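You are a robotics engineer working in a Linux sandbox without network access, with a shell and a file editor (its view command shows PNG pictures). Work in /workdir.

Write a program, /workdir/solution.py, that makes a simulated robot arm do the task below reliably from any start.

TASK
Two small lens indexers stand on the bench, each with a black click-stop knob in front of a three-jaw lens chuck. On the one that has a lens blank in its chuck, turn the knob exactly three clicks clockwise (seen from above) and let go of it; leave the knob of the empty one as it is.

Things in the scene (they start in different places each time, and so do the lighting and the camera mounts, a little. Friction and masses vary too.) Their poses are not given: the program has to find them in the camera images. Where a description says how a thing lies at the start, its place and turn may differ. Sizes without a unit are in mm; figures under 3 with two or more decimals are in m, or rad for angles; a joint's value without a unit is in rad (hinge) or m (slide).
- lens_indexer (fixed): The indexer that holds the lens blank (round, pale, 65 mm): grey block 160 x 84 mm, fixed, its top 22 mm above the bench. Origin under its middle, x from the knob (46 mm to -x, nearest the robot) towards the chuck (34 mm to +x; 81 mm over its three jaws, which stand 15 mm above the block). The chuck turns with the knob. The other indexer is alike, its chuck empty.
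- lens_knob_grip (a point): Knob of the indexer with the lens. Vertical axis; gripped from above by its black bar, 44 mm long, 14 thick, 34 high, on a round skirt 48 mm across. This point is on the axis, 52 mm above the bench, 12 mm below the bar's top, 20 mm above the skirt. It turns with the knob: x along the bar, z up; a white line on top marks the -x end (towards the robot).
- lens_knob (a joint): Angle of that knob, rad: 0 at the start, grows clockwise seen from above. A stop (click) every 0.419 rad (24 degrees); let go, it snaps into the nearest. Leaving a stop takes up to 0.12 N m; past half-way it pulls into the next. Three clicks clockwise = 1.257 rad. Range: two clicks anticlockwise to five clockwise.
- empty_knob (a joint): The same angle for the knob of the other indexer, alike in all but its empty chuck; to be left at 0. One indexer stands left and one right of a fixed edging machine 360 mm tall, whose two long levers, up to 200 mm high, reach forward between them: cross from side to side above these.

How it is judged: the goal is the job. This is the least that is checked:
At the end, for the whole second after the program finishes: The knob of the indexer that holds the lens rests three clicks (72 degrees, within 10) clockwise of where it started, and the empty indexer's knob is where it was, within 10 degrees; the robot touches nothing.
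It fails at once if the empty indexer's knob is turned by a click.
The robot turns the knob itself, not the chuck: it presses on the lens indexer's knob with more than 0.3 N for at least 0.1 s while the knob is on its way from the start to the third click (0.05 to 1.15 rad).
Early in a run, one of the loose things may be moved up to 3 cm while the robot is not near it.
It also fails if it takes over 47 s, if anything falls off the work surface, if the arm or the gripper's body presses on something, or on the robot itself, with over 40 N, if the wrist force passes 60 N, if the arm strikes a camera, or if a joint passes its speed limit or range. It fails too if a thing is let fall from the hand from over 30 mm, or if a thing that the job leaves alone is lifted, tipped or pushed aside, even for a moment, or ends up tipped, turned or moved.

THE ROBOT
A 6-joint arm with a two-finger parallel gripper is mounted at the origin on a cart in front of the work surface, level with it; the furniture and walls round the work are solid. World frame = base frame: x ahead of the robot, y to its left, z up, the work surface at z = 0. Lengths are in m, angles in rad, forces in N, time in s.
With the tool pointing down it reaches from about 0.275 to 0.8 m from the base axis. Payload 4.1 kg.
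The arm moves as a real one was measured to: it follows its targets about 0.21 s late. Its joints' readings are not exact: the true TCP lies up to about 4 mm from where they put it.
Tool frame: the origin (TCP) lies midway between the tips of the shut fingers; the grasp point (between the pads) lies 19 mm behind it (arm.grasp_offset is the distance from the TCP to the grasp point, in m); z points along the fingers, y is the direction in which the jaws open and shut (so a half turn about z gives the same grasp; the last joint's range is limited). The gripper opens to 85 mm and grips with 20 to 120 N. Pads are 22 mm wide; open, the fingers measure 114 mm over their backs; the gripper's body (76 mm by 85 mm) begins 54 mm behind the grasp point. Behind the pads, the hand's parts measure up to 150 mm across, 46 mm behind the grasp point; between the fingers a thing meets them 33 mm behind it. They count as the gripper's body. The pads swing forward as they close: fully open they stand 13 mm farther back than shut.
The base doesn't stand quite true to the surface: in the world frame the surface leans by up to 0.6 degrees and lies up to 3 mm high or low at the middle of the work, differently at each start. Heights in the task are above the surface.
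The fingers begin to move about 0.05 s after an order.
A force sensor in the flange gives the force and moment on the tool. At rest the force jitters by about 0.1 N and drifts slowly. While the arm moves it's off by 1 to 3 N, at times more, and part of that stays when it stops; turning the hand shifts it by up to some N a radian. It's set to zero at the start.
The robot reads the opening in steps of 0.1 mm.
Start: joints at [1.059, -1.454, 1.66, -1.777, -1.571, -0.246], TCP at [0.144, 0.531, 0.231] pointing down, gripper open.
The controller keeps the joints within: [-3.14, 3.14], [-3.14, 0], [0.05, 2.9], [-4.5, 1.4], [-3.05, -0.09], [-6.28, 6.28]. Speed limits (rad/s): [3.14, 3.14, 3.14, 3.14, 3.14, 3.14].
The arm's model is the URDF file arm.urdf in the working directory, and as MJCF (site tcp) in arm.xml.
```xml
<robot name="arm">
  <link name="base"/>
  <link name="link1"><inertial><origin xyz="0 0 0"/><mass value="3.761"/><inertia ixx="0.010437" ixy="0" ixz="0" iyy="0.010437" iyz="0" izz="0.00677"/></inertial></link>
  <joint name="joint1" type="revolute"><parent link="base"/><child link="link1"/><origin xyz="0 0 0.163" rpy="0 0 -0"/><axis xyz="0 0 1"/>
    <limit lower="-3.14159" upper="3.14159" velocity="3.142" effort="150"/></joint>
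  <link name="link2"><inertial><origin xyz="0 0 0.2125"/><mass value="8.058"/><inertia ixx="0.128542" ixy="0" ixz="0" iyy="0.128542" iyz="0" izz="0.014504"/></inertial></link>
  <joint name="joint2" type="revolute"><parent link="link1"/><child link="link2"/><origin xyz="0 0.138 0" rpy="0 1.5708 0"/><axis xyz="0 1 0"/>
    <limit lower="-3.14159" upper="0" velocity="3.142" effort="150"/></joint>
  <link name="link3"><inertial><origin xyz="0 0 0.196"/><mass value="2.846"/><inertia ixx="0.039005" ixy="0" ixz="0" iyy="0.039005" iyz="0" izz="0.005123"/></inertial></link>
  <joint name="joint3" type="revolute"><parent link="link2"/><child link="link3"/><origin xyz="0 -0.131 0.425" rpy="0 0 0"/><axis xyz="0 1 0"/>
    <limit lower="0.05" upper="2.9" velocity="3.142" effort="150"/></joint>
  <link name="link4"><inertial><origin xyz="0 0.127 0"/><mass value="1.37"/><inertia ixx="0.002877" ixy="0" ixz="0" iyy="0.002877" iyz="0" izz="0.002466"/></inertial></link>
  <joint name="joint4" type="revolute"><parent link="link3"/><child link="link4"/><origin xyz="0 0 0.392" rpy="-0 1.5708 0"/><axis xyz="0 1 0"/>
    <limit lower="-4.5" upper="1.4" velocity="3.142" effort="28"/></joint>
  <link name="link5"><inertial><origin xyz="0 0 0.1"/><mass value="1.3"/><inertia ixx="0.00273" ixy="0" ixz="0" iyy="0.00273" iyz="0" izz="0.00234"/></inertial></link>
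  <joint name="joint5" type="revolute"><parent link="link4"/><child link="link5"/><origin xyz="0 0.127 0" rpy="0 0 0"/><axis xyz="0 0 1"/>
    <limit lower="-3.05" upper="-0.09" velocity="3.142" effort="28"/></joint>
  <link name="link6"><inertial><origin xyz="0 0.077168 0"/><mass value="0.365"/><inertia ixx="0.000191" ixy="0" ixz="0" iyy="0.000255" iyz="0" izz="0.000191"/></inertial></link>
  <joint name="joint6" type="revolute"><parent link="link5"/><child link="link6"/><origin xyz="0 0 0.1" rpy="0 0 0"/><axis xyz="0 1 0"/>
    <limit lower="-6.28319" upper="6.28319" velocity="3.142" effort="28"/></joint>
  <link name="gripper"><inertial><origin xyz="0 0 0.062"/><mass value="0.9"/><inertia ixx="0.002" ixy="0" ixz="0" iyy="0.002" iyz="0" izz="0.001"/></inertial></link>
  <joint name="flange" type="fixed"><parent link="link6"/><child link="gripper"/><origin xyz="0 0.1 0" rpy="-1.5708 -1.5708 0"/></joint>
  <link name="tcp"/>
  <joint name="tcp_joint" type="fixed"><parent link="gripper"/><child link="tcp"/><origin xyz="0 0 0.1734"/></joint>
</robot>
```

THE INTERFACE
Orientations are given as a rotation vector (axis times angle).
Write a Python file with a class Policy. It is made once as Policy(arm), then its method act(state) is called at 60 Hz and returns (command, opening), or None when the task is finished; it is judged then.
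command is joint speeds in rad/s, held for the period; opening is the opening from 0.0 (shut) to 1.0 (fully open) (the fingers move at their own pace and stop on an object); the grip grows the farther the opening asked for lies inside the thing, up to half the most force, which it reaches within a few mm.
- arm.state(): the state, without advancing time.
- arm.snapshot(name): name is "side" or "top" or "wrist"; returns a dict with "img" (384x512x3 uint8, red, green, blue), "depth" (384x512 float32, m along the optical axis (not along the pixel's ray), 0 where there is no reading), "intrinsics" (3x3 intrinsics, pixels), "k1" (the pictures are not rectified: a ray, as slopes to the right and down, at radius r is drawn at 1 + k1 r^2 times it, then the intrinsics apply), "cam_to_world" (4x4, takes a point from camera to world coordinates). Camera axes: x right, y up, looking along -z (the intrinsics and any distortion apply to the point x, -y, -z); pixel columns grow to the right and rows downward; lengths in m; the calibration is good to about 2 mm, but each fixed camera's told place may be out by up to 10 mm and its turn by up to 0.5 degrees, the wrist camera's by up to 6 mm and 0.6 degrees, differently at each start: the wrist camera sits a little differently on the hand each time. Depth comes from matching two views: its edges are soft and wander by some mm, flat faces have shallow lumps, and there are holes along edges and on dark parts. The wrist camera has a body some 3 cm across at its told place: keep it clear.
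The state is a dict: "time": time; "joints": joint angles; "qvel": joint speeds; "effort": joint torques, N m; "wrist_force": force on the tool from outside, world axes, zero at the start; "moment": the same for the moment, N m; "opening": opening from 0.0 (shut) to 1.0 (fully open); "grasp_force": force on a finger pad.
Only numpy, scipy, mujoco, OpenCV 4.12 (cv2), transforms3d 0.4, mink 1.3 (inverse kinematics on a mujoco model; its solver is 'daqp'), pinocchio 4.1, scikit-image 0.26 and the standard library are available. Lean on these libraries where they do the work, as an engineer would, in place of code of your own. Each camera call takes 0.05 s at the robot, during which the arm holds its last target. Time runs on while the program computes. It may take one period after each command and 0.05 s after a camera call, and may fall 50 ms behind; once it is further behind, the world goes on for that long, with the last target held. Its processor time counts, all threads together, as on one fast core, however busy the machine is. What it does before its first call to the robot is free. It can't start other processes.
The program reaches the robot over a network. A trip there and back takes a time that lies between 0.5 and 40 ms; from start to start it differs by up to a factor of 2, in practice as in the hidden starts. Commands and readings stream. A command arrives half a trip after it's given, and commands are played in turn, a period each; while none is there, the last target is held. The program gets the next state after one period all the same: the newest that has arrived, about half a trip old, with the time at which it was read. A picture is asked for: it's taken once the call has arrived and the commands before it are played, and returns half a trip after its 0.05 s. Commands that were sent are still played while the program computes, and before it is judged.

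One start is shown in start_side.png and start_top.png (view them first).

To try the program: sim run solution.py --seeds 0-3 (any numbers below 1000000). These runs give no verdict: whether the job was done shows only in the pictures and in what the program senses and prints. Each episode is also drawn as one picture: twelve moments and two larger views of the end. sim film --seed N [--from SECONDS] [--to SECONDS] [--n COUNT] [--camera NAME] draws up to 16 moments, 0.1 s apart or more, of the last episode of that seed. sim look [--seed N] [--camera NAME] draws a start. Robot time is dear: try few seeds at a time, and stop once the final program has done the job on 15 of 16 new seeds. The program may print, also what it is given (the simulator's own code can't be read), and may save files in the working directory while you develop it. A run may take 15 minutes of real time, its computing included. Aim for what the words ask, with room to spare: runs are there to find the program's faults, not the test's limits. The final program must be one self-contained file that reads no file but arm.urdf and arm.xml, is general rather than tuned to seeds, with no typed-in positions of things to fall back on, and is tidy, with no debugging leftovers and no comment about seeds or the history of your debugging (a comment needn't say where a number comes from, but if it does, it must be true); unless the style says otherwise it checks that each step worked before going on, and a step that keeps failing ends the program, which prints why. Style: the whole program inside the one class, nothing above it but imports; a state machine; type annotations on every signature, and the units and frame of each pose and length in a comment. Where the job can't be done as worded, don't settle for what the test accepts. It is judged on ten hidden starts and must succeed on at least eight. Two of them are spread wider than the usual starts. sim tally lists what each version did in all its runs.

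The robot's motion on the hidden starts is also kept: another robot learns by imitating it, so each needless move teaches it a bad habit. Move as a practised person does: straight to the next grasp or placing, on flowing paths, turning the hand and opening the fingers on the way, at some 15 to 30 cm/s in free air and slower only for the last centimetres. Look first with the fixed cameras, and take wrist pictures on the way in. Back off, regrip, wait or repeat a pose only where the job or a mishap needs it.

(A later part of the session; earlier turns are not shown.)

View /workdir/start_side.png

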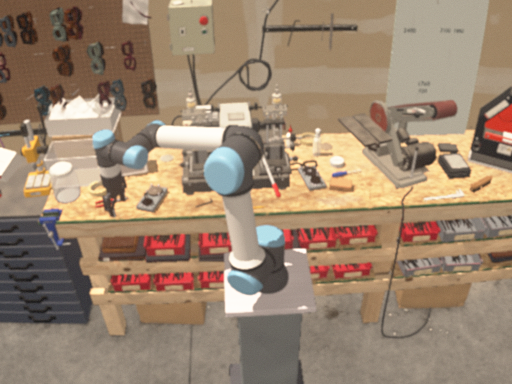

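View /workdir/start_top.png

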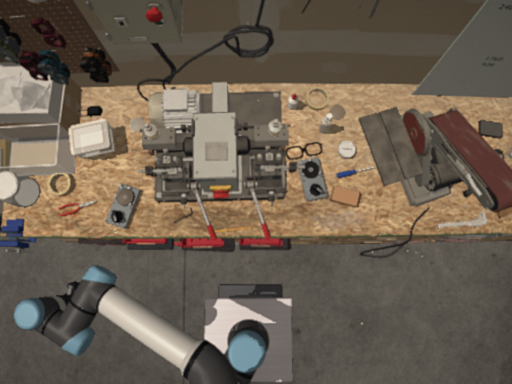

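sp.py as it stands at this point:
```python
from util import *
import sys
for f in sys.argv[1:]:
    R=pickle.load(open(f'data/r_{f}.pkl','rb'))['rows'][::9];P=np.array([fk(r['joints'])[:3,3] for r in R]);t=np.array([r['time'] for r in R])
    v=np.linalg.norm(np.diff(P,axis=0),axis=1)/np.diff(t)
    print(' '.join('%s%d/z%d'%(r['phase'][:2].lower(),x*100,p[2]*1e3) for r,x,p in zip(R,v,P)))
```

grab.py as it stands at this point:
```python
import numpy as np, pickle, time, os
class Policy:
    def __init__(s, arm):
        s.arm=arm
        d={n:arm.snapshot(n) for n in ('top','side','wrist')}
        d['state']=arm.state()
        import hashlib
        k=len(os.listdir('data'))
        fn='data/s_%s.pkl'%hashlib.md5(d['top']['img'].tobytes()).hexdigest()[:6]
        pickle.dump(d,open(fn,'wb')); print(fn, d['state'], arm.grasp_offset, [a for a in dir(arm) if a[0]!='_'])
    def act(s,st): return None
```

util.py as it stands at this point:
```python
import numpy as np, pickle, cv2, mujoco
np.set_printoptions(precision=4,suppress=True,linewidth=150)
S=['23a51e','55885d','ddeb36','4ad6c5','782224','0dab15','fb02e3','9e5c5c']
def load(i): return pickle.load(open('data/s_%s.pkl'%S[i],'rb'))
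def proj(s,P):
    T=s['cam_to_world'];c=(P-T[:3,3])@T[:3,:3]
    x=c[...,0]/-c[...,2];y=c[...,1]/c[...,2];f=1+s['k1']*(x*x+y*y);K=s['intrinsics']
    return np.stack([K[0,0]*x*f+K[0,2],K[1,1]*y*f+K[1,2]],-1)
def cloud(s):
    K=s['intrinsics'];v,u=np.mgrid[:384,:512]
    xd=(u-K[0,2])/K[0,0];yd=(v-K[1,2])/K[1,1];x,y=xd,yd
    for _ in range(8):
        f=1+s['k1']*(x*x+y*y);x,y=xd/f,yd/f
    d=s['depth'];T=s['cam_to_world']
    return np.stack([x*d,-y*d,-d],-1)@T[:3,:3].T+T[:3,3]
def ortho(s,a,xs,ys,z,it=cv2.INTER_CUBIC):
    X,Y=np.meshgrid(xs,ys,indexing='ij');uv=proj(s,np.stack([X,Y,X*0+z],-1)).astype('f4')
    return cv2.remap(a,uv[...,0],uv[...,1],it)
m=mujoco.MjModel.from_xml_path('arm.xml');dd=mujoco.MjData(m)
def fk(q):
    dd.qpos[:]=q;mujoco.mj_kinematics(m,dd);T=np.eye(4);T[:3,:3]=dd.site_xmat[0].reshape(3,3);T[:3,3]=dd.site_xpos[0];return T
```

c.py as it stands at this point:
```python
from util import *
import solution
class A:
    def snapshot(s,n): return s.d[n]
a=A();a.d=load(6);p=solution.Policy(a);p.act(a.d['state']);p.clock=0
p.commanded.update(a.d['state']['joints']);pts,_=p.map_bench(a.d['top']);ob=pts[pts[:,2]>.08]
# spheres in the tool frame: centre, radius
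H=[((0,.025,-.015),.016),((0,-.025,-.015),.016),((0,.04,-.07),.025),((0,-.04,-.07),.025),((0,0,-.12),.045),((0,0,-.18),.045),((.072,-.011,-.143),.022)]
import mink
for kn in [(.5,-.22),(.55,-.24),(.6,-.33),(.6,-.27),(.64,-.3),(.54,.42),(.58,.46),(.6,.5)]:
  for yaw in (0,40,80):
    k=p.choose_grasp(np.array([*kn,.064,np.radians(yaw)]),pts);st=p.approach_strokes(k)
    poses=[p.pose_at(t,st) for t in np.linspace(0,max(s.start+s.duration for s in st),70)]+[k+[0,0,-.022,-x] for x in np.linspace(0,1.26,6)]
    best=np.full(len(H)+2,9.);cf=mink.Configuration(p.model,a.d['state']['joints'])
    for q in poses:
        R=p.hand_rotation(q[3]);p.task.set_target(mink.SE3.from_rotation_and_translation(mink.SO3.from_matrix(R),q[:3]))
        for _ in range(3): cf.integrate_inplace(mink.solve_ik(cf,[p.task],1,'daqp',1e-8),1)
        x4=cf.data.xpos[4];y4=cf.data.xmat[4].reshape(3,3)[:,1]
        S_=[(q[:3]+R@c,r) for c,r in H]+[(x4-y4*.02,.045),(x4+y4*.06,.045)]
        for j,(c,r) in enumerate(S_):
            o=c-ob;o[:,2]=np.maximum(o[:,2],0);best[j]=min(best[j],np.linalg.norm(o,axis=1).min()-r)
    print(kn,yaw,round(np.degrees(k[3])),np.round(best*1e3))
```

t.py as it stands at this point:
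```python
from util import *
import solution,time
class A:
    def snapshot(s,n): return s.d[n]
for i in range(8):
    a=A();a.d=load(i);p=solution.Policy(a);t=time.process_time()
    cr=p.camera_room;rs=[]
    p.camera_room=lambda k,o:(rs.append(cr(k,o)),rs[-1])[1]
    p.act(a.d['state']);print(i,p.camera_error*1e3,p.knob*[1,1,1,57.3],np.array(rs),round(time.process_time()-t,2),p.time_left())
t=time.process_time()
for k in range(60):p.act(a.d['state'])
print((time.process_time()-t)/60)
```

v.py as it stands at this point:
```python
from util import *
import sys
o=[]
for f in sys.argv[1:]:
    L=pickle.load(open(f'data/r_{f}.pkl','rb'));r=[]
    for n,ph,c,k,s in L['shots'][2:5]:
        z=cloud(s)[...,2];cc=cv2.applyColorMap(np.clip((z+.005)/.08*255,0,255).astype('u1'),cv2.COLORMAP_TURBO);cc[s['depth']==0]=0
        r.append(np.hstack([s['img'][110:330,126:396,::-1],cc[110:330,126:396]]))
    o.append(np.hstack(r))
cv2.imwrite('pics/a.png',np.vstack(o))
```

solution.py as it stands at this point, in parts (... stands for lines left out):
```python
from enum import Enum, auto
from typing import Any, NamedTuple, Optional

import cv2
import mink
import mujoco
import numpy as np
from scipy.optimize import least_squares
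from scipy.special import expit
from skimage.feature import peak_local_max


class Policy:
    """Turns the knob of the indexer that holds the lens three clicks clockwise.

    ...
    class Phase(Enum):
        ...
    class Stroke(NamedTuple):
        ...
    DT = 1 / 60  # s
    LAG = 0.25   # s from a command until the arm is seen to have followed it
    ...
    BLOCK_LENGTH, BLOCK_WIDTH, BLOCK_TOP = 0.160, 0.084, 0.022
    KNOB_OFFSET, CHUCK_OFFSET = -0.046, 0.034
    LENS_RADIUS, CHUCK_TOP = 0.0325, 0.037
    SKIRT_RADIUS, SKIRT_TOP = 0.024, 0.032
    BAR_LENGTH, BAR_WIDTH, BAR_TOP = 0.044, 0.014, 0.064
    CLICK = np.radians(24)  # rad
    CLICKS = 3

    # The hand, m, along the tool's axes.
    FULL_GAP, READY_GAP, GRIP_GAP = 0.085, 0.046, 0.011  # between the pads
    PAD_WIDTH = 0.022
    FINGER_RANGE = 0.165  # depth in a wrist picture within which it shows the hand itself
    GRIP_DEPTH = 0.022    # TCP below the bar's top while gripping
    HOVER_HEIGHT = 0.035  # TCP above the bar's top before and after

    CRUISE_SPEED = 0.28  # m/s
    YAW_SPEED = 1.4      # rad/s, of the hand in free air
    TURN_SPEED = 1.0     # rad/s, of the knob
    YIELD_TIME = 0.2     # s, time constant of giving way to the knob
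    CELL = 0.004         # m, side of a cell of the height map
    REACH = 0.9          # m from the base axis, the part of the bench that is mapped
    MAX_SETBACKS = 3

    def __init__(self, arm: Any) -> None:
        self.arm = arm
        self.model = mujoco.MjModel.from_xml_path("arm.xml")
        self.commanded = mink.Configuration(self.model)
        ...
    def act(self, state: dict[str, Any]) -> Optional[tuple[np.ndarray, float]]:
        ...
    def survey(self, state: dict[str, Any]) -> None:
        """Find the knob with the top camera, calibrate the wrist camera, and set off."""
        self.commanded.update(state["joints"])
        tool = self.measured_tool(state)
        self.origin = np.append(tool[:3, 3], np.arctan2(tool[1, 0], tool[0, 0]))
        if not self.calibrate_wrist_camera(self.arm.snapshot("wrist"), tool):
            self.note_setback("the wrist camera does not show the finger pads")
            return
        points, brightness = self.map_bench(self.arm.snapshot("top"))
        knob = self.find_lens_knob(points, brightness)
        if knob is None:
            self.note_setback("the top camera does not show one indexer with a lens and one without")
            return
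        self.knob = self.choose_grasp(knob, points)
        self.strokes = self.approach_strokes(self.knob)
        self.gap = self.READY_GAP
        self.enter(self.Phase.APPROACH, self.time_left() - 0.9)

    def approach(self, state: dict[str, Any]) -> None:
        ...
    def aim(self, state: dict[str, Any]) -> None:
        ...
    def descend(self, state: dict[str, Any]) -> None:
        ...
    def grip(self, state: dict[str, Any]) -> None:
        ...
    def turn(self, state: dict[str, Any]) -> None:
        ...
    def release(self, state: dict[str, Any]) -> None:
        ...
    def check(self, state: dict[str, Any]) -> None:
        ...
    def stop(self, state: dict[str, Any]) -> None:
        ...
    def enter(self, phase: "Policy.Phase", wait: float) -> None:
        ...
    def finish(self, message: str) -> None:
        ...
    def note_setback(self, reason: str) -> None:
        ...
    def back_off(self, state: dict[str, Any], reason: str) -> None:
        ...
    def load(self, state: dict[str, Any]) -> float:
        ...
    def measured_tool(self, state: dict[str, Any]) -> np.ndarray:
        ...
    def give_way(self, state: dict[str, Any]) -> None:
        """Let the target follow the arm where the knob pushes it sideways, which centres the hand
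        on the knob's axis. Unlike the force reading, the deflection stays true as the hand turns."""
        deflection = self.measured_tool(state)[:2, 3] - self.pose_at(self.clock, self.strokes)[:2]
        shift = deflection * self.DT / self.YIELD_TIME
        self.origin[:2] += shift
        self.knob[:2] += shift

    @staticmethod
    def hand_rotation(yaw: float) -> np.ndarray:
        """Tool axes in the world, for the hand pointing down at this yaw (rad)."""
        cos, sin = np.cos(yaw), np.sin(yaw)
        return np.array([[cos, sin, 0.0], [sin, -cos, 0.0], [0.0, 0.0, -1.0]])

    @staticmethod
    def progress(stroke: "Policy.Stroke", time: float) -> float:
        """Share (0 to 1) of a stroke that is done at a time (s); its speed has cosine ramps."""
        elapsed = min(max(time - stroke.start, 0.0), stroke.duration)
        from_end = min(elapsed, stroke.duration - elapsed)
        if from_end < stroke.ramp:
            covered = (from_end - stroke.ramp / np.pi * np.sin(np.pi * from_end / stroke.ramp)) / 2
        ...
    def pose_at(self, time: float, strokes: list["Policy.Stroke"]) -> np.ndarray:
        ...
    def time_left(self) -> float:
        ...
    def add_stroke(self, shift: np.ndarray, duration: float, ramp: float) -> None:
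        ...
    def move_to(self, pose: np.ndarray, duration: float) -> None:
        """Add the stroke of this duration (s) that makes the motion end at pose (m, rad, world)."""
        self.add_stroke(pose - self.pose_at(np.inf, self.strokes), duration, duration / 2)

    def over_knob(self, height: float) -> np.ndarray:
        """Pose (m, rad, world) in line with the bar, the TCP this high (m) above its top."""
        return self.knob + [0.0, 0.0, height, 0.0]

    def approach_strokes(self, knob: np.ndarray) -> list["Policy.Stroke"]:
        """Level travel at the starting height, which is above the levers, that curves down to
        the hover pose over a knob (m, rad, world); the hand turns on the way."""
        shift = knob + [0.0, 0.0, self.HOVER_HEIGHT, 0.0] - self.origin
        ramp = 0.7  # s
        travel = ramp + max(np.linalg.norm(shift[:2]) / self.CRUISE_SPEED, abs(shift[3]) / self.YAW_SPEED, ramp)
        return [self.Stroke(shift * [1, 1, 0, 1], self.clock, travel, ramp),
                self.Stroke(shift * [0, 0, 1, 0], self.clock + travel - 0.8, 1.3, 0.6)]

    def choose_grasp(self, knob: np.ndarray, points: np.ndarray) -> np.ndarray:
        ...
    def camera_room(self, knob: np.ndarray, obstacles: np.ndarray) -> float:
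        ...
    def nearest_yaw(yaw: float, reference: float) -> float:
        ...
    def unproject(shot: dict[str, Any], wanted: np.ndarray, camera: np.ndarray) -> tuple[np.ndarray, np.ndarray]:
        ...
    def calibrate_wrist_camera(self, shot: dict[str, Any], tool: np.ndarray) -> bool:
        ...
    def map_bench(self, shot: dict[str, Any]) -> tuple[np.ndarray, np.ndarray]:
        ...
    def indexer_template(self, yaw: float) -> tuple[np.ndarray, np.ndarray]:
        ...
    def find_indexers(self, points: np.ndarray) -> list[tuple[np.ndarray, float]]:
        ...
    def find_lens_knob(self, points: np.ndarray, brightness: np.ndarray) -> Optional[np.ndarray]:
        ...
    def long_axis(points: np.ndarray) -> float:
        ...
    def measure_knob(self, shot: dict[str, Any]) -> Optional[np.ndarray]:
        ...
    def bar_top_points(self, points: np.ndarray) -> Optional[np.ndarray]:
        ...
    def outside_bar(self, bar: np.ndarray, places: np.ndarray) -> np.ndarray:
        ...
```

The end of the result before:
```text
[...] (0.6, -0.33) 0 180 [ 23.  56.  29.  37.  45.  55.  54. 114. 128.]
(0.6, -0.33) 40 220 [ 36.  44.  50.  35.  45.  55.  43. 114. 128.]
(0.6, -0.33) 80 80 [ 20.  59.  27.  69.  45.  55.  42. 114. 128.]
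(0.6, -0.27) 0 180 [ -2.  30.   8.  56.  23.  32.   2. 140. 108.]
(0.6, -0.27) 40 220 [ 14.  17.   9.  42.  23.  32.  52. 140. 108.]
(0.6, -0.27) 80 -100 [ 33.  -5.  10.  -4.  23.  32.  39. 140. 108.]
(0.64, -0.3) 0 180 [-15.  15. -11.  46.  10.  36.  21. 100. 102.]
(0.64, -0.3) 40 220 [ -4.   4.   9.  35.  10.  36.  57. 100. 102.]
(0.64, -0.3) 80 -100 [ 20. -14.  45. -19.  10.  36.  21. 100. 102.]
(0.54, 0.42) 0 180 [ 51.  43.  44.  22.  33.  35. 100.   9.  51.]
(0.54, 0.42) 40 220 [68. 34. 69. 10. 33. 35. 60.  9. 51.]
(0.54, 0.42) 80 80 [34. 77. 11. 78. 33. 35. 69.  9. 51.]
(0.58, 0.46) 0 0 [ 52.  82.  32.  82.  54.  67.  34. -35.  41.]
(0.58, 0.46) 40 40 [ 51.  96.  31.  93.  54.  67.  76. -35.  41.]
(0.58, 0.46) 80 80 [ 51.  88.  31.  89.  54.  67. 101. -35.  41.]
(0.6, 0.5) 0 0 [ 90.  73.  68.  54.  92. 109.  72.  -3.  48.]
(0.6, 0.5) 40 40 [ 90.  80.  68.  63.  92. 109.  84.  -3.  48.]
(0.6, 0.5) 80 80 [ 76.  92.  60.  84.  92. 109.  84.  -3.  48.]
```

```bash
cd /workdir; cp solution.py v7.py; python - <<'E'
s=open('solution.py').read()
def R(a,b):
    global s
    assert s.count(a)==1,a
    s=s.replace(a,b)
i=s.index('    def approach_strokes(');j=s.index('    @staticmethod\n    def nearest_yaw')
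s=s[:i]+'''    def approach_strokes(self, knob: np.ndarray, bow: float) -> list["Policy.Stroke"]:
        """Level travel at the starting height, which is above the levers, that curves down to the
        hover pose over a knob (m, rad, world). The hand turns on the way, and the path bends
        out by bow (m) towards the robot."""
        shift = knob + [0.0, 0.0, self.HOVER_HEIGHT, 0.0] - self.origin
        aside = np.array([-bow, 0.0, 0.0, 0.0])
        ramp = 0.7  # s
        travel = ramp + max(np.linalg.norm(shift[:2]) / self.CRUISE_SPEED, abs(shift[3]) / self.YAW_SPEED, ramp)
        return [self.Stroke(shift * [1, 1, 0, 1], self.clock, travel, ramp),
                self.Stroke(aside, self.clock + 0.2 * travel, 0.5 * travel, 0.25 * travel),
                self.Stroke(-aside, self.clock + 0.7 * travel, 0.3 * travel, 0.15 * travel),
                self.Stroke(shift * [0, 0, 1, 0], self.clock + travel - 0.8, 1.3, 0.6)]

    def plan_approach(self, knob: np.ndarray, points: np.ndarray) -> tuple[np.ndarray, list["Policy.Stroke"]]:
        """The knob with the yaw to grip it at, and the strokes that lead there: the straight way and
        the smaller turn of the hand, unless a bowed path or the opposite grip gives room that is
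        lacking. knob (m, rad) and the scene's points (m) are in the world."""
        obstacles = np.unique(np.round(points[points[:, 2] > 0.08] / 0.01).astype(int), axis=0) * 0.01
        near = self.nearest_yaw(knob[3], self.origin[3])
        far = near - np.copysign(np.pi, near - self.origin[3])
        best_cost, best = np.inf, None  # cost: m of room lacking, plus a charge for the longer motion
        for yaw, bow, charge in ((near, 0.0, 0.0), (near, 0.04, 0.004), (near, 0.08, 0.008),
                                 (far, 0.0, 0.010), (far, 0.04, 0.014), (far, 0.08, 0.018)):
            if charge >= best_cost:
                break
            grasp = np.append(knob[:3], yaw)
            strokes = self.approach_strokes(grasp, bow)
            cost = charge + self.room_lacking(grasp, strokes, obstacles)
            if cost < best_cost:
                best_cost, best = cost, (grasp, strokes)
        return best

    def room_lacking(self, knob: np.ndarray, strokes: list["Policy.Stroke"], obstacles: np.ndarray) -> float:
        """By how much (m, summed over its parts) the hand comes too near to obstacles (m, world;
        solid below each point) on these strokes and while turning this knob (m, rad, world)."""
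        end = strokes[-1].start + strokes[-1].duration
        poses = [self.pose_at(time, strokes) for time in np.linspace(self.clock, end, 40)]
        poses += [knob + [0.0, 0.0, height, -angle] for height in (self.HOVER_HEIGHT, -self.GRIP_DEPTH)
                  for angle in np.linspace(0.0, self.CLICKS * self.CLICK, 6)]
        lacking = 0.0
        for centre, radius in (*self.HAND_SPHERES, (self.camera_in_tool[:3, 3], self.CAMERA_RADIUS)):
            track = np.array([pose[:3] + self.hand_rotation(pose[3]) @ centre for pose in poses])
            above = np.maximum(track[:, 2:] - obstacles[:, 2], 0.0)
            squares = cdist(track[:, :2], obstacles[:, :2], "sqeuclidean") + above ** 2
            lacking += max(0.0, self.CLEARANCE + radius - np.sqrt(squares.min(initial=np.inf)))
        return lacking

'''+s[j:]
R("""        self.knob = self.choose_grasp(knob, points)
        self.strokes = self.approach_strokes(self.knob)
""","""        self.knob, self.strokes = self.plan_approach(knob, points)
""")
R("from scipy.special","from scipy.spatial.distance import cdist\nfrom scipy.special")
R("""before and after

""","""before and after
    HAND_SPHERES = (((0.0, 0.025, -0.015), 0.016), ((0.0, -0.025, -0.015), 0.016),  # (centre, radius) of
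                    ((0.0, 0.040, -0.070), 0.025), ((0.0, -0.040, -0.070), 0.025),  # fingers, knuckles
                    ((0.0, 0.0, -0.120), 0.045))                                    # and body
    CAMERA_RADIUS = 0.025
    CLEARANCE = 0.03      # wanted round the hand and the camera

""")
open('solution.py','w').write(s)
c=open('c.py').read().replace("k=p.choose_grasp(np.array([*kn,.064,np.radians(yaw)]),pts);st=p.approach_strokes(k)","t0=time.process_time();k,st=p.plan_approach(np.array([*kn,.064,np.radians(yaw)]),pts);t0=time.process_time()-t0").replace("import solution","import solution,time").replace("np.round(best*1e3))","np.round(best*1e3),'bow',st[2].shift[0],'rmin %.3f'%min(np.hypot(*q[:2]) for q in poses),'%.2fs'%t0)").replace("[(.5,-.22)","[(.43,-.22),(.46,-.3),(.46,.42),(.5,.42),(.5,-.22)").replace(",(.58,.46),(.6,.5)","")
open('c.py','w').write(c)
E
OMP_NUM_THREADS=1 python c.py; awk 'length>120' solution.py
```

```text
(0.43, -0.22) 0 0 [111.  84. 125.  65.  99. 110.  64. 252. 200.] bow 0.0 rmin 0.324 0.02s
(0.43, -0.22) 40 40 [108.  85. 110.  67.  99. 110.  60. 252. 200.] bow 0.0 rmin 0.324 0.02s
(0.43, -0.22) 80 80 [ 95.  96.  83.  82.  99. 110.  61. 252. 200.] bow 0.0 rmin 0.324 0.02s
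(0.46, -0.3) 0 0 [111. 110. 113. 103. 123. 123.  78. 252. 221.] bow 0.0 rmin 0.324 0.02s
(0.46, -0.3) 40 40 [108. 115. 108. 105. 123. 123.  73. 252. 221.] bow 0.0 rmin 0.324 0.02s
(0.46, -0.3) 80 80 [106. 118. 108. 118. 123. 123.  73. 252. 221.] bow 0.0 rmin 0.324 0.02s
(0.46, 0.42) 0 0 [ 68.  87.  52.  83.  85.  90.  40.  79. 120.] bow 0.0 rmin 0.549 0.02s
(0.46, 0.42) 40 40 [ 64. 103.  45. 107.  85.  90.  43.  79. 120.] bow 0.0 rmin 0.549 0.02s
(0.46, 0.42) 80 80 [ 64. 106.  46. 111.  85.  90.  81.  79. 120.] bow 0.0 rmin 0.549 0.02s
(0.5, 0.42) 0 180 [ 76.  52.  61.  35.  59.  59. 131.  44.  85.] bow 0.0 rmin 0.550 0.04s
(0.5, 0.42) 40 220 [93. 52. 88. 34. 59. 59. 98. 44. 85.] bow 0.0 rmin 0.550 0.04s
(0.5, 0.42) 80 80 [52. 87. 34. 89. 59. 59. 69. 44. 85.] bow 0.0 rmin 0.550 0.02s
(0.5, -0.22) 0 180 [ 43.  86.  22.  86.  48.  48.  71. 232. 167.] bow 0.0 rmin 0.358 0.04s
(0.5, -0.22) 40 220 [ 43.  70.  22.  60.  48.  48. 109. 232. 167.] bow 0.0 rmin 0.358 0.04s
(0.5, -0.22) 80 -100 [ 48.  53.  31.  35.  48.  48.  83. 232. 167.] bow 0.0 rmin 0.358 0.04s
(0.55, -0.24) 0 180 [ 20.  54.  -3.  69.  16.  16.  35. 192. 131.] bow 0.0 rmin 0.375 0.05s
(0.55, -0.24) 40 220 [ 21.  38.  -3.  52.  16.  16.  81. 192. 131.] bow 0.0 rmin 0.375 0.05s
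(0.55, -0.24) 80 -100 [ 32.  28.  19.  26.  16.  16.  92. 192. 131.] bow 0.04 rmin 0.350 0.05s
(0.6, -0.33) 0 180 [ 44.  60.  53.  37.  55.  55.  54. 114. 128.] bow 0.04 rmin 0.358 0.04s
(0.6, -0.33) 40 40 [ 59.  65.  35.  69.  55.  55.  32. 114. 128.] bow 0.04 rmin 0.358 0.03s
(0.6, -0.33) 80 80 [ 46.  79.  36.  69.  55.  55.  42. 114. 128.] bow 0.04 rmin 0.358 0.03s
(0.6, -0.27) 0 0 [ 56.  19.  69.   9.  30.  32.  37. 140. 108.] bow 0.08 rmin 0.341 0.05s
(0.6, -0.27) 40 220 [ 25.  34.   9.  59.  30.  32.  52. 140. 108.] bow 0.04 rmin 0.368 0.05s
(0.6, -0.27) 80 -100 [ 33.  22.  10.  41.  30.  32.  67. 140. 108.] bow 0.08 rmin 0.341 0.05s
(0.64, -0.3) 0 0 [ 51.  17.  53.  36.  62.  71.  25. 100. 102.] bow 0.08 rmin 0.356 0.05s
(0.64, -0.3) 40 40 [ 37.  31.  53.  45.  62.  71.  25. 100. 102.] bow 0.08 rmin 0.356 0.04s
(0.64, -0.3) 80 80 [ 22.  47.  44.  45.  62.  71.  27. 100. 102.] bow 0.08 rmin 0.356 0.05s
(0.54, 0.42) 0 180 [ 51.  43.  44.  22.  33.  35. 100.   9.  51.] bow 0.0 rmin 0.550 0.05s
(0.54, 0.42) 40 40 [34. 68. 10. 69. 33. 35. 29.  9. 51.] bow 0.0 rmin 0.550 0.05s
(0.54, 0.42) 80 80 [34. 77. 11. 78. 33. 35. 69.  9. 51.] bow 0.0 rmin 0.550 0.05s
```

```bash
cd /workdir; cat > inj1.py <<'E'
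_Q=Policy
class Policy(_Q):
    def approach_strokes(s,k,b): return _Q.approach_strokes(s,k,0.08)
E
cat solution.py wrap.py inj1.py > dev1.py; sim run dev1.py --seeds 0 | grep -v drawn; python sp.py bc0ae1; sim run solution.py --seeds 200-207 | grep -v -e drawn -e printed
```

```text
seed 0: ran (10.65 s, 0.22 s of it while the program computed)
  peaks (forces smoothed over 0.04 s; joint_speed as a share of its limit): {'wrist_N': 12.34, 'joint_speed': 0.32}
  printed:
    Done: the knob rests 72.4 degrees clockwise of its start.
    data/r_bc0ae1.pkl camerr [-3.3  1.3  0. ] top [ 495. -296.   64.    4.]
    APP [ 487.9 -288.5   63.7    1.9] 20ms | AIM [ 488.8 -289.7   65.3    1.5] 20ms | CHE [ 489.7 -291.6   65.6  -70.9] 24ms
1 run
ap0/z231 ap0/z231 ap5/z231 ap12/z231 ap20/z231 ap25/z231 ap27/z231 ap27/z231 ap27/z231 ap26/z231 ap26/z231 ap26/z231 ap25/z231 ap25/z231 ap25/z231 ap26/z231 ap26/z231 ap27/z231 ap27/z231 ap27/z231 ap28/z232 ap31/z232 ap33/z232 ap30/z230 ai21/z217 ai19/z201 ai17/z176 de12/z140 de10/z122 de9/z106 de10/z93 de10/z78 de7/z62 de3/z51 de1/z45 gr0/z43 gr0/z43 gr0/z43 gr0/z43 tu0/z43 tu0/z43 tu0/z43 tu0/z43 tu0/z43 tu0/z43 tu0/z43 tu0/z43 tu0/z43 tu0/z43 tu0/z43 tu0/z43 tu0/z43 re0/z43 ch0/z43 ch5/z44 ch11/z51 ch12/z69 ch6/z87
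seed 200: ran (10.77 s, 0.23 s of it while the program computed)
  peaks (forces smoothed over 0.04 s; joint_speed as a share of its limit): {'wrist_N': 8.5, 'joint_speed': 0.32}
    Done: the knob rests 70.9 degrees clockwise of its start.
seed 201: ran (10.49 s, 0.23 s of it while the program computed)
  peaks (forces smoothed over 0.04 s; joint_speed as a share of its limit): {'wrist_N': 11.49, 'joint_speed': 0.32}
    Done: the knob rests 72.1 degrees clockwise of its start.
seed 202: ran (10.77 s, 0.23 s of it while the program computed)
  peaks (forces smoothed over 0.04 s; joint_speed as a share of its limit): {'wrist_N': 4.85, 'joint_speed': 0.32}
    Done: the knob rests 73.0 degrees clockwise of its start.
seed 203: ran (10.72 s, 0.21 s of it while the program computed)
  peaks (forces smoothed over 0.04 s; joint_speed as a share of its limit): {'wrist_N': 11.96, 'joint_speed': 0.32}
    Done: the knob rests 72.0 degrees clockwise of its start.
seed 204: ran (10.92 s, 0.21 s of it while the program computed)
  peaks (forces smoothed over 0.04 s; joint_speed as a share of its limit): {'wrist_N': 15.09, 'joint_speed': 0.52}
    Done: the knob rests 71.6 degrees clockwise of its start.
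seed 205: ran (10.76 s, 0.23 s of it while the program computed)
  peaks (forces smoothed over 0.04 s; joint_speed as a share of its limit): {'wrist_N': 6.58, 'joint_speed': 0.32}
    Done: the knob rests 72.3 degrees clockwise of its start.
seed 206: ran (10.72 s, 0.17 s of it while the program computed)
  peaks (forces smoothed over 0.04 s; joint_speed as a share of its limit): {'wrist_N': 4.98, 'joint_speed': 0.32}
    Done: the knob rests 71.1 degrees clockwise of its start.
seed 207: ran (10.72 s, 0.22 s of it while the program computed)
  peaks (forces smoothed over 0.04 s; joint_speed as a share of its limit): {'wrist_N': 9.91, 'joint_speed': 0.32}
    Done: the knob rests 70.8 degrees clockwise of its start.
8 run
```

```bash
cd /workdir; sim run solution.py --seeds 208-215 | grep -v -e drawn -e printed; python - <<'E'
import cv2,glob,numpy as np
t=[]
for s in range(200,216):
    im=cv2.imread(glob.glob(f'pics/film_*_{s}.png')[0])[675:]
    x=np.hstack([im[20:330,130:470],cv2.resize(im[110:330,700:1080],(535,310))]);x=(255*(x/255)**.75).astype('u1');cv2.putText(x,str(s),(5,25),0,.8,(0,255,255),2);t.append(cv2.resize(x,None,fx=.7,fy=.7,interpolation=cv2.INTER_AREA))
t+=[t[0]*0]*2
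cv2.imwrite('pics/a.png',np.vstack([np.hstack(t[i:i+3]) for i in range(0,18,3)]))
E
sim tally | tail -3; rm -f dev*.py inj*.py v7.py
```

View /workdir/pics/a.png

```text
seed 208: ran (10.7 s, 0.22 s of it while the program computed)
  peaks (forces smoothed over 0.04 s; joint_speed as a share of its limit): {'wrist_N': 4.87, 'joint_speed': 0.32}
    Done: the knob rests 72.4 degrees clockwise of its start.
seed 209: ran (8.58 s, 0.22 s of it while the program computed)
  peaks (forces smoothed over 0.04 s; joint_speed as a share of its limit): {'wrist_N': 13.2, 'joint_speed': 0.32}
    Done: the knob rests 71.8 degrees clockwise of its start.
seed 210: ran (8.6 s, 0.23 s of it while the program computed)
  peaks (forces smoothed over 0.04 s; joint_speed as a share of its limit): {'wrist_N': 12.38, 'joint_speed': 0.32}
    Done: the knob rests 70.7 degrees clockwise of its start.
seed 211: stopped at 4.81 s: the arm or the gripper's body pressed on something with over 40 N (gripper body on sander_c6) (4.81 s, 0.25 s of it while the program computed)
  peaks (forces smoothed over 0.04 s; joint_speed as a share of its limit): {'wrist_N': 51.63, 'joint_speed': 0.53}
seed 212: ran (8.61 s, 0.21 s of it while the program computed)
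  peaks (forces smoothed over 0.04 s; joint_speed as a share of its limit): {'wrist_N': 3.1, 'joint_speed': 0.32}
    Done: the knob rests 72.1 degrees clockwise of its start.
seed 213: ran (8.45 s, 0.2 s of it while the program computed)
  peaks (forces smoothed over 0.04 s; joint_speed as a share of its limit): {'wrist_N': 8.23, 'joint_speed': 0.32}
    Done: the knob rests 71.6 degrees clockwise of its start.
seed 214: ran (10.67 s, 0.22 s of it while the program computed)
  peaks (forces smoothed over 0.04 s; joint_speed as a share of its limit): {'wrist_N': 9.25, 'joint_speed': 0.32}
    Done: the knob rests 71.8 degrees clockwise of its start.
seed 215: ran (11.0 s, 0.25 s of it while the program computed)
  peaks (forces smoothed over 0.04 s; joint_speed as a share of its limit): {'wrist_N': 14.71, 'joint_speed': 0.53}
    Done: the knob rests 71.6 degrees clockwise of its start.
8 run
version 7, solution.py: 16 runs, on seeds 100-115; peak wrist force 17 N, highest fall 0 mm, largest shift of a thing to be left alone 0 mm
version 8, dev1.py: 1 runs, on seeds 0; peak wrist force 12 N, highest fall 0 mm, largest shift of a thing to be left alone 0 mm
version 9, solution.py as it stands: 16 runs, on seeds 200-215; peak wrist force 52 N, highest fall 0 mm, largest shift of a thing to be left alone 0 mm
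```

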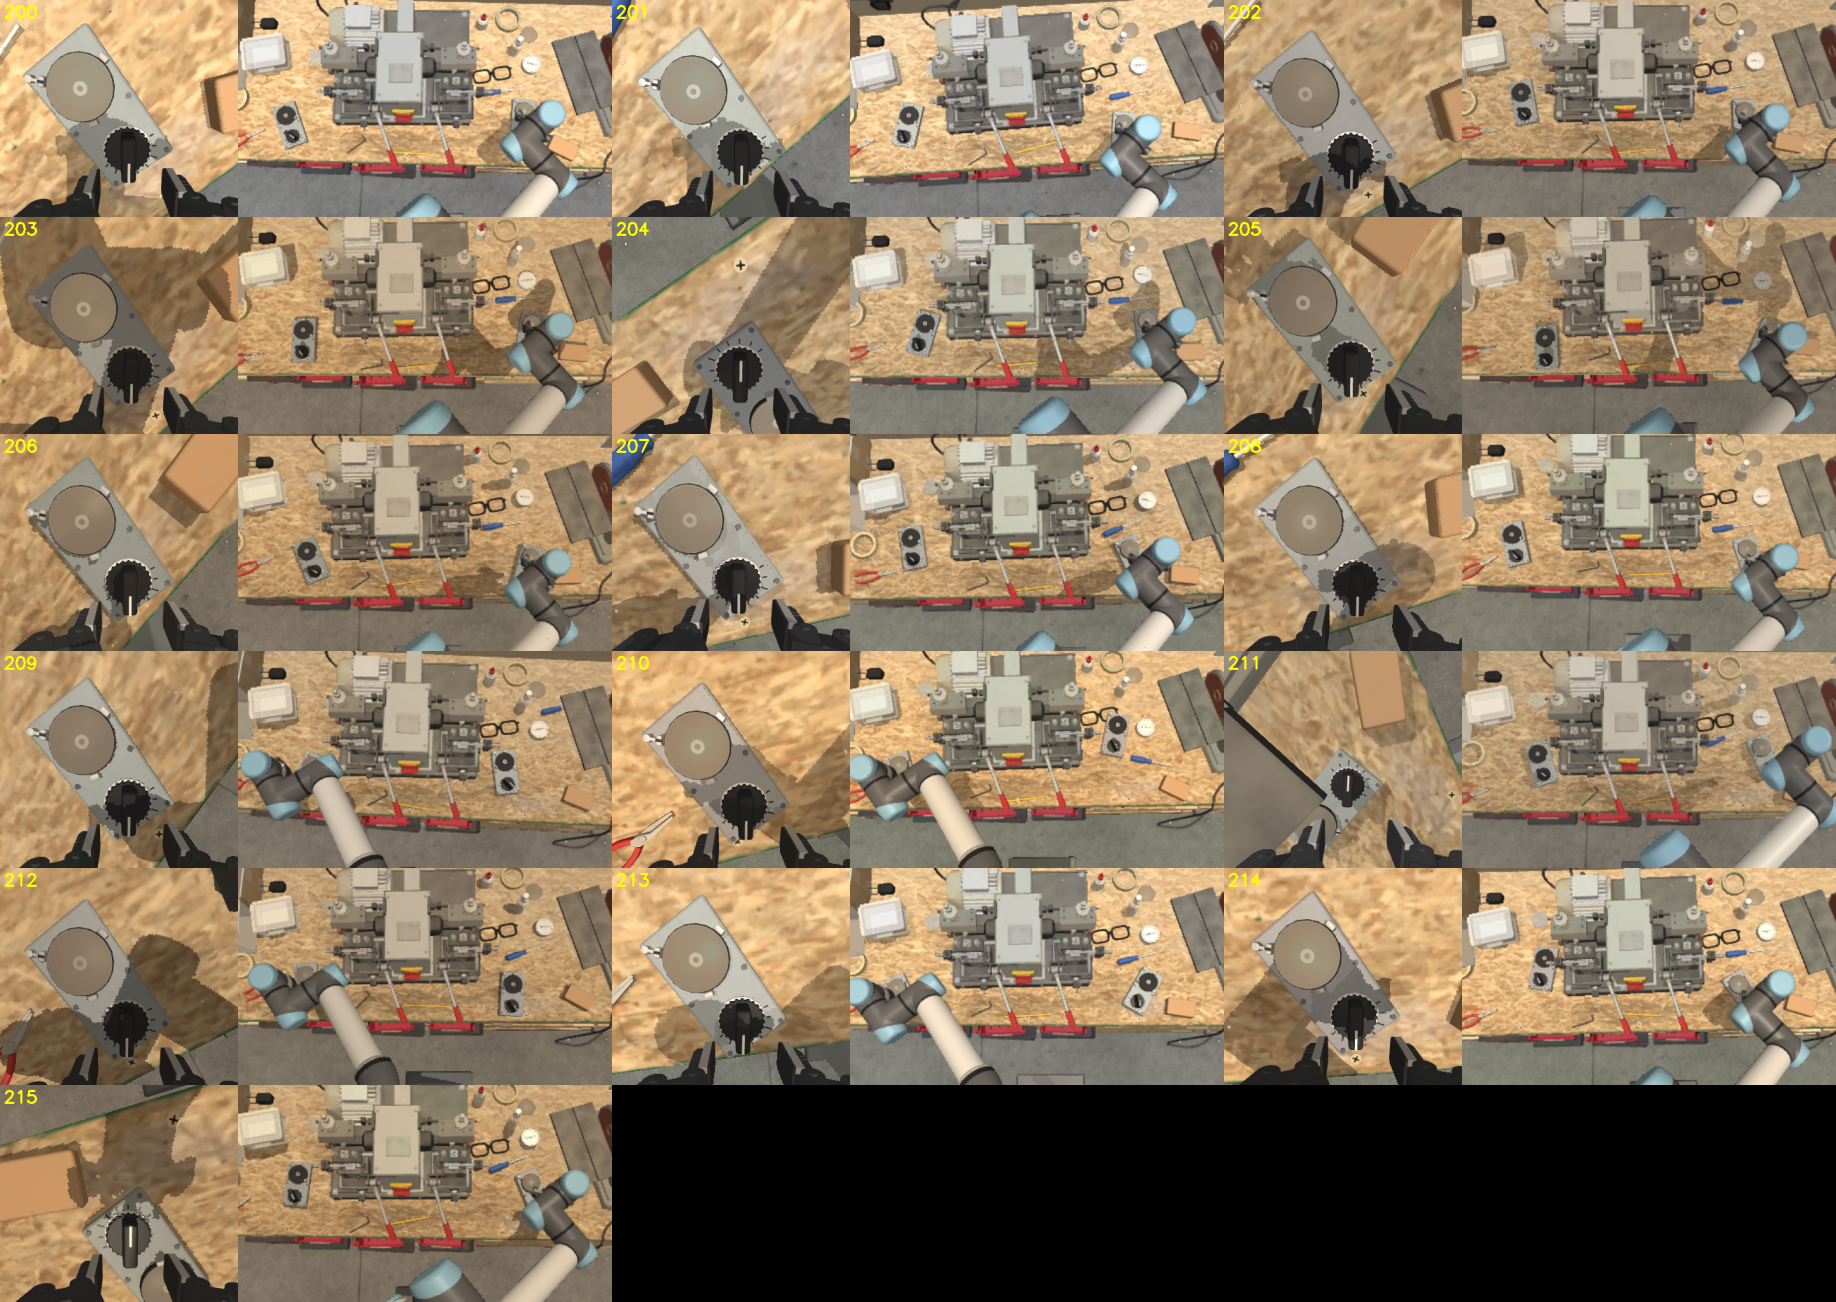

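```bash
cd /workdir; sim run grab.py --seeds 211 | grep -o 'data/s_[0-9a-f]*' > last; sim run grab.py --seeds 215 | grep -o 'data/s_[0-9a-f]*' >> last;  sim run grab.py --seeds 204 | grep -o 'data/s_[0-9a-f]*' >> last; cat last; sim film --seed 211 --from 3.7 --to 4.8 --n 6 --camera top; cat > d.py <<'E'
from util import *
import solution
class A:
    def snapshot(s,n): return s.d[n]
o=[]
for f in open('last').read().split():
    a=A();a.d=pickle.load(open(f+'.pkl','rb'));p=solution.Policy(a);rl=p.room_lacking
    p.room_lacking=lambda k,s,ob:(lambda r:(print(k*[1,1,1,57.3],s[1].shift[0],round(r*1e3,1)),r)[1])(rl(k,s,ob))
    p.act(a.d['state']);print('chosen',p.knob,p.strokes[1].shift)
    P,_=p.map_bench(a.d['top']);P=P[np.argsort(P[:,2])]
    im=np.zeros((800,600,3),'u1');col=cv2.applyColorMap(np.clip(P[:,2]/.36*255,0,255).astype('u1')[:,None],cv2.COLORMAP_TURBO)[:,0]
    px=lambda q:(int((-.1-q[1])*1300),int((.9-q[0])*1300))
    for q,c in zip(P,col): cv2.circle(im,px(q),3,c.tolist(),-1)
    for r in (.005,.045,.075): cv2.circle(im,px(p.knob),int(r*1300),(255,255,255))
    T=P[P[:,2]>.08];dist=np.linalg.norm(T[:,:2]-p.knob[:2],axis=1);print(T[dist.argsort()[:3]],dist.min())
    o.append(im)
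cv2.imwrite('pics/a.png',np.hstack(o))
E
python d.py
```

View /workdir/pics/a.png

```bash
cd /workdir; cp pics/film_*_211.png pics/b.png
```

View /workdir/pics/b.png

```text
data/s_9cd77a
data/s_d30abb
data/s_a6a8f1
picture: /workdir/pics/part_1_211.png
[ 0.5307 -0.417   0.064  59.1998] -0.0 177.5
[ 0.5307 -0.417   0.064  59.1998] -0.04 177.5
[ 0.5307 -0.417   0.064  59.1998] -0.08 177.5
[  0.5307  -0.417    0.064  239.213 ] -0.0 161.4
[  0.5307  -0.417    0.064  239.213 ] -0.04 161.4
[  0.5307  -0.417    0.064  239.213 ] -0.08 161.4
chosen [ 0.5307 -0.417   0.064   4.1747] [-0.  0.  0.  0.]
[[ 0.5424 -0.4486  0.2263]
 [ 0.532  -0.4512  0.2271]
 [ 0.5353 -0.4512  0.2277]] 0.03371856540068772
[ 0.4985 -0.3901  0.064  58.7781] -0.0 53.3
[ 0.4985 -0.3901  0.064  58.7781] -0.04 53.3
[ 0.4985 -0.3901  0.064  58.7781] -0.08 53.3
[  0.4985  -0.3901   0.064  238.7914] -0.0 37.7
[  0.4985  -0.3901   0.064  238.7914] -0.04 37.7
[  0.4985  -0.3901   0.064  238.7914] -0.08 37.7
chosen [ 0.4985 -0.3901  0.064   4.1674] [-0.  0.  0.  0.]
[[ 0.534  -0.4491  0.2256]
 [ 0.5442 -0.4464  0.2249]
 [ 0.5346 -0.4535  0.2228]] 0.06889987375914175
[ 0.5004 -0.3821  0.064  35.5088] -0.0 32.0
[ 0.5004 -0.3821  0.064  35.5088] -0.04 32.0
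[ 0.5004 -0.3821  0.064  35.5088] -0.08 32.0
[  0.5004  -0.3821   0.064  215.522 ] -0.0 11.7
[  0.5004  -0.3821   0.064  215.522 ] -0.04 11.7
[  0.5004  -0.3821   0.064  215.522 ] -0.08 11.7
chosen [ 0.5004 -0.3821  0.064   3.7613] [-0.  0.  0.  0.]
[[ 0.5362 -0.4609  0.2214]
 [ 0.5432 -0.4582  0.2206]
 [ 0.5395 -0.4609  0.222 ]] 0.08654093517231978
```

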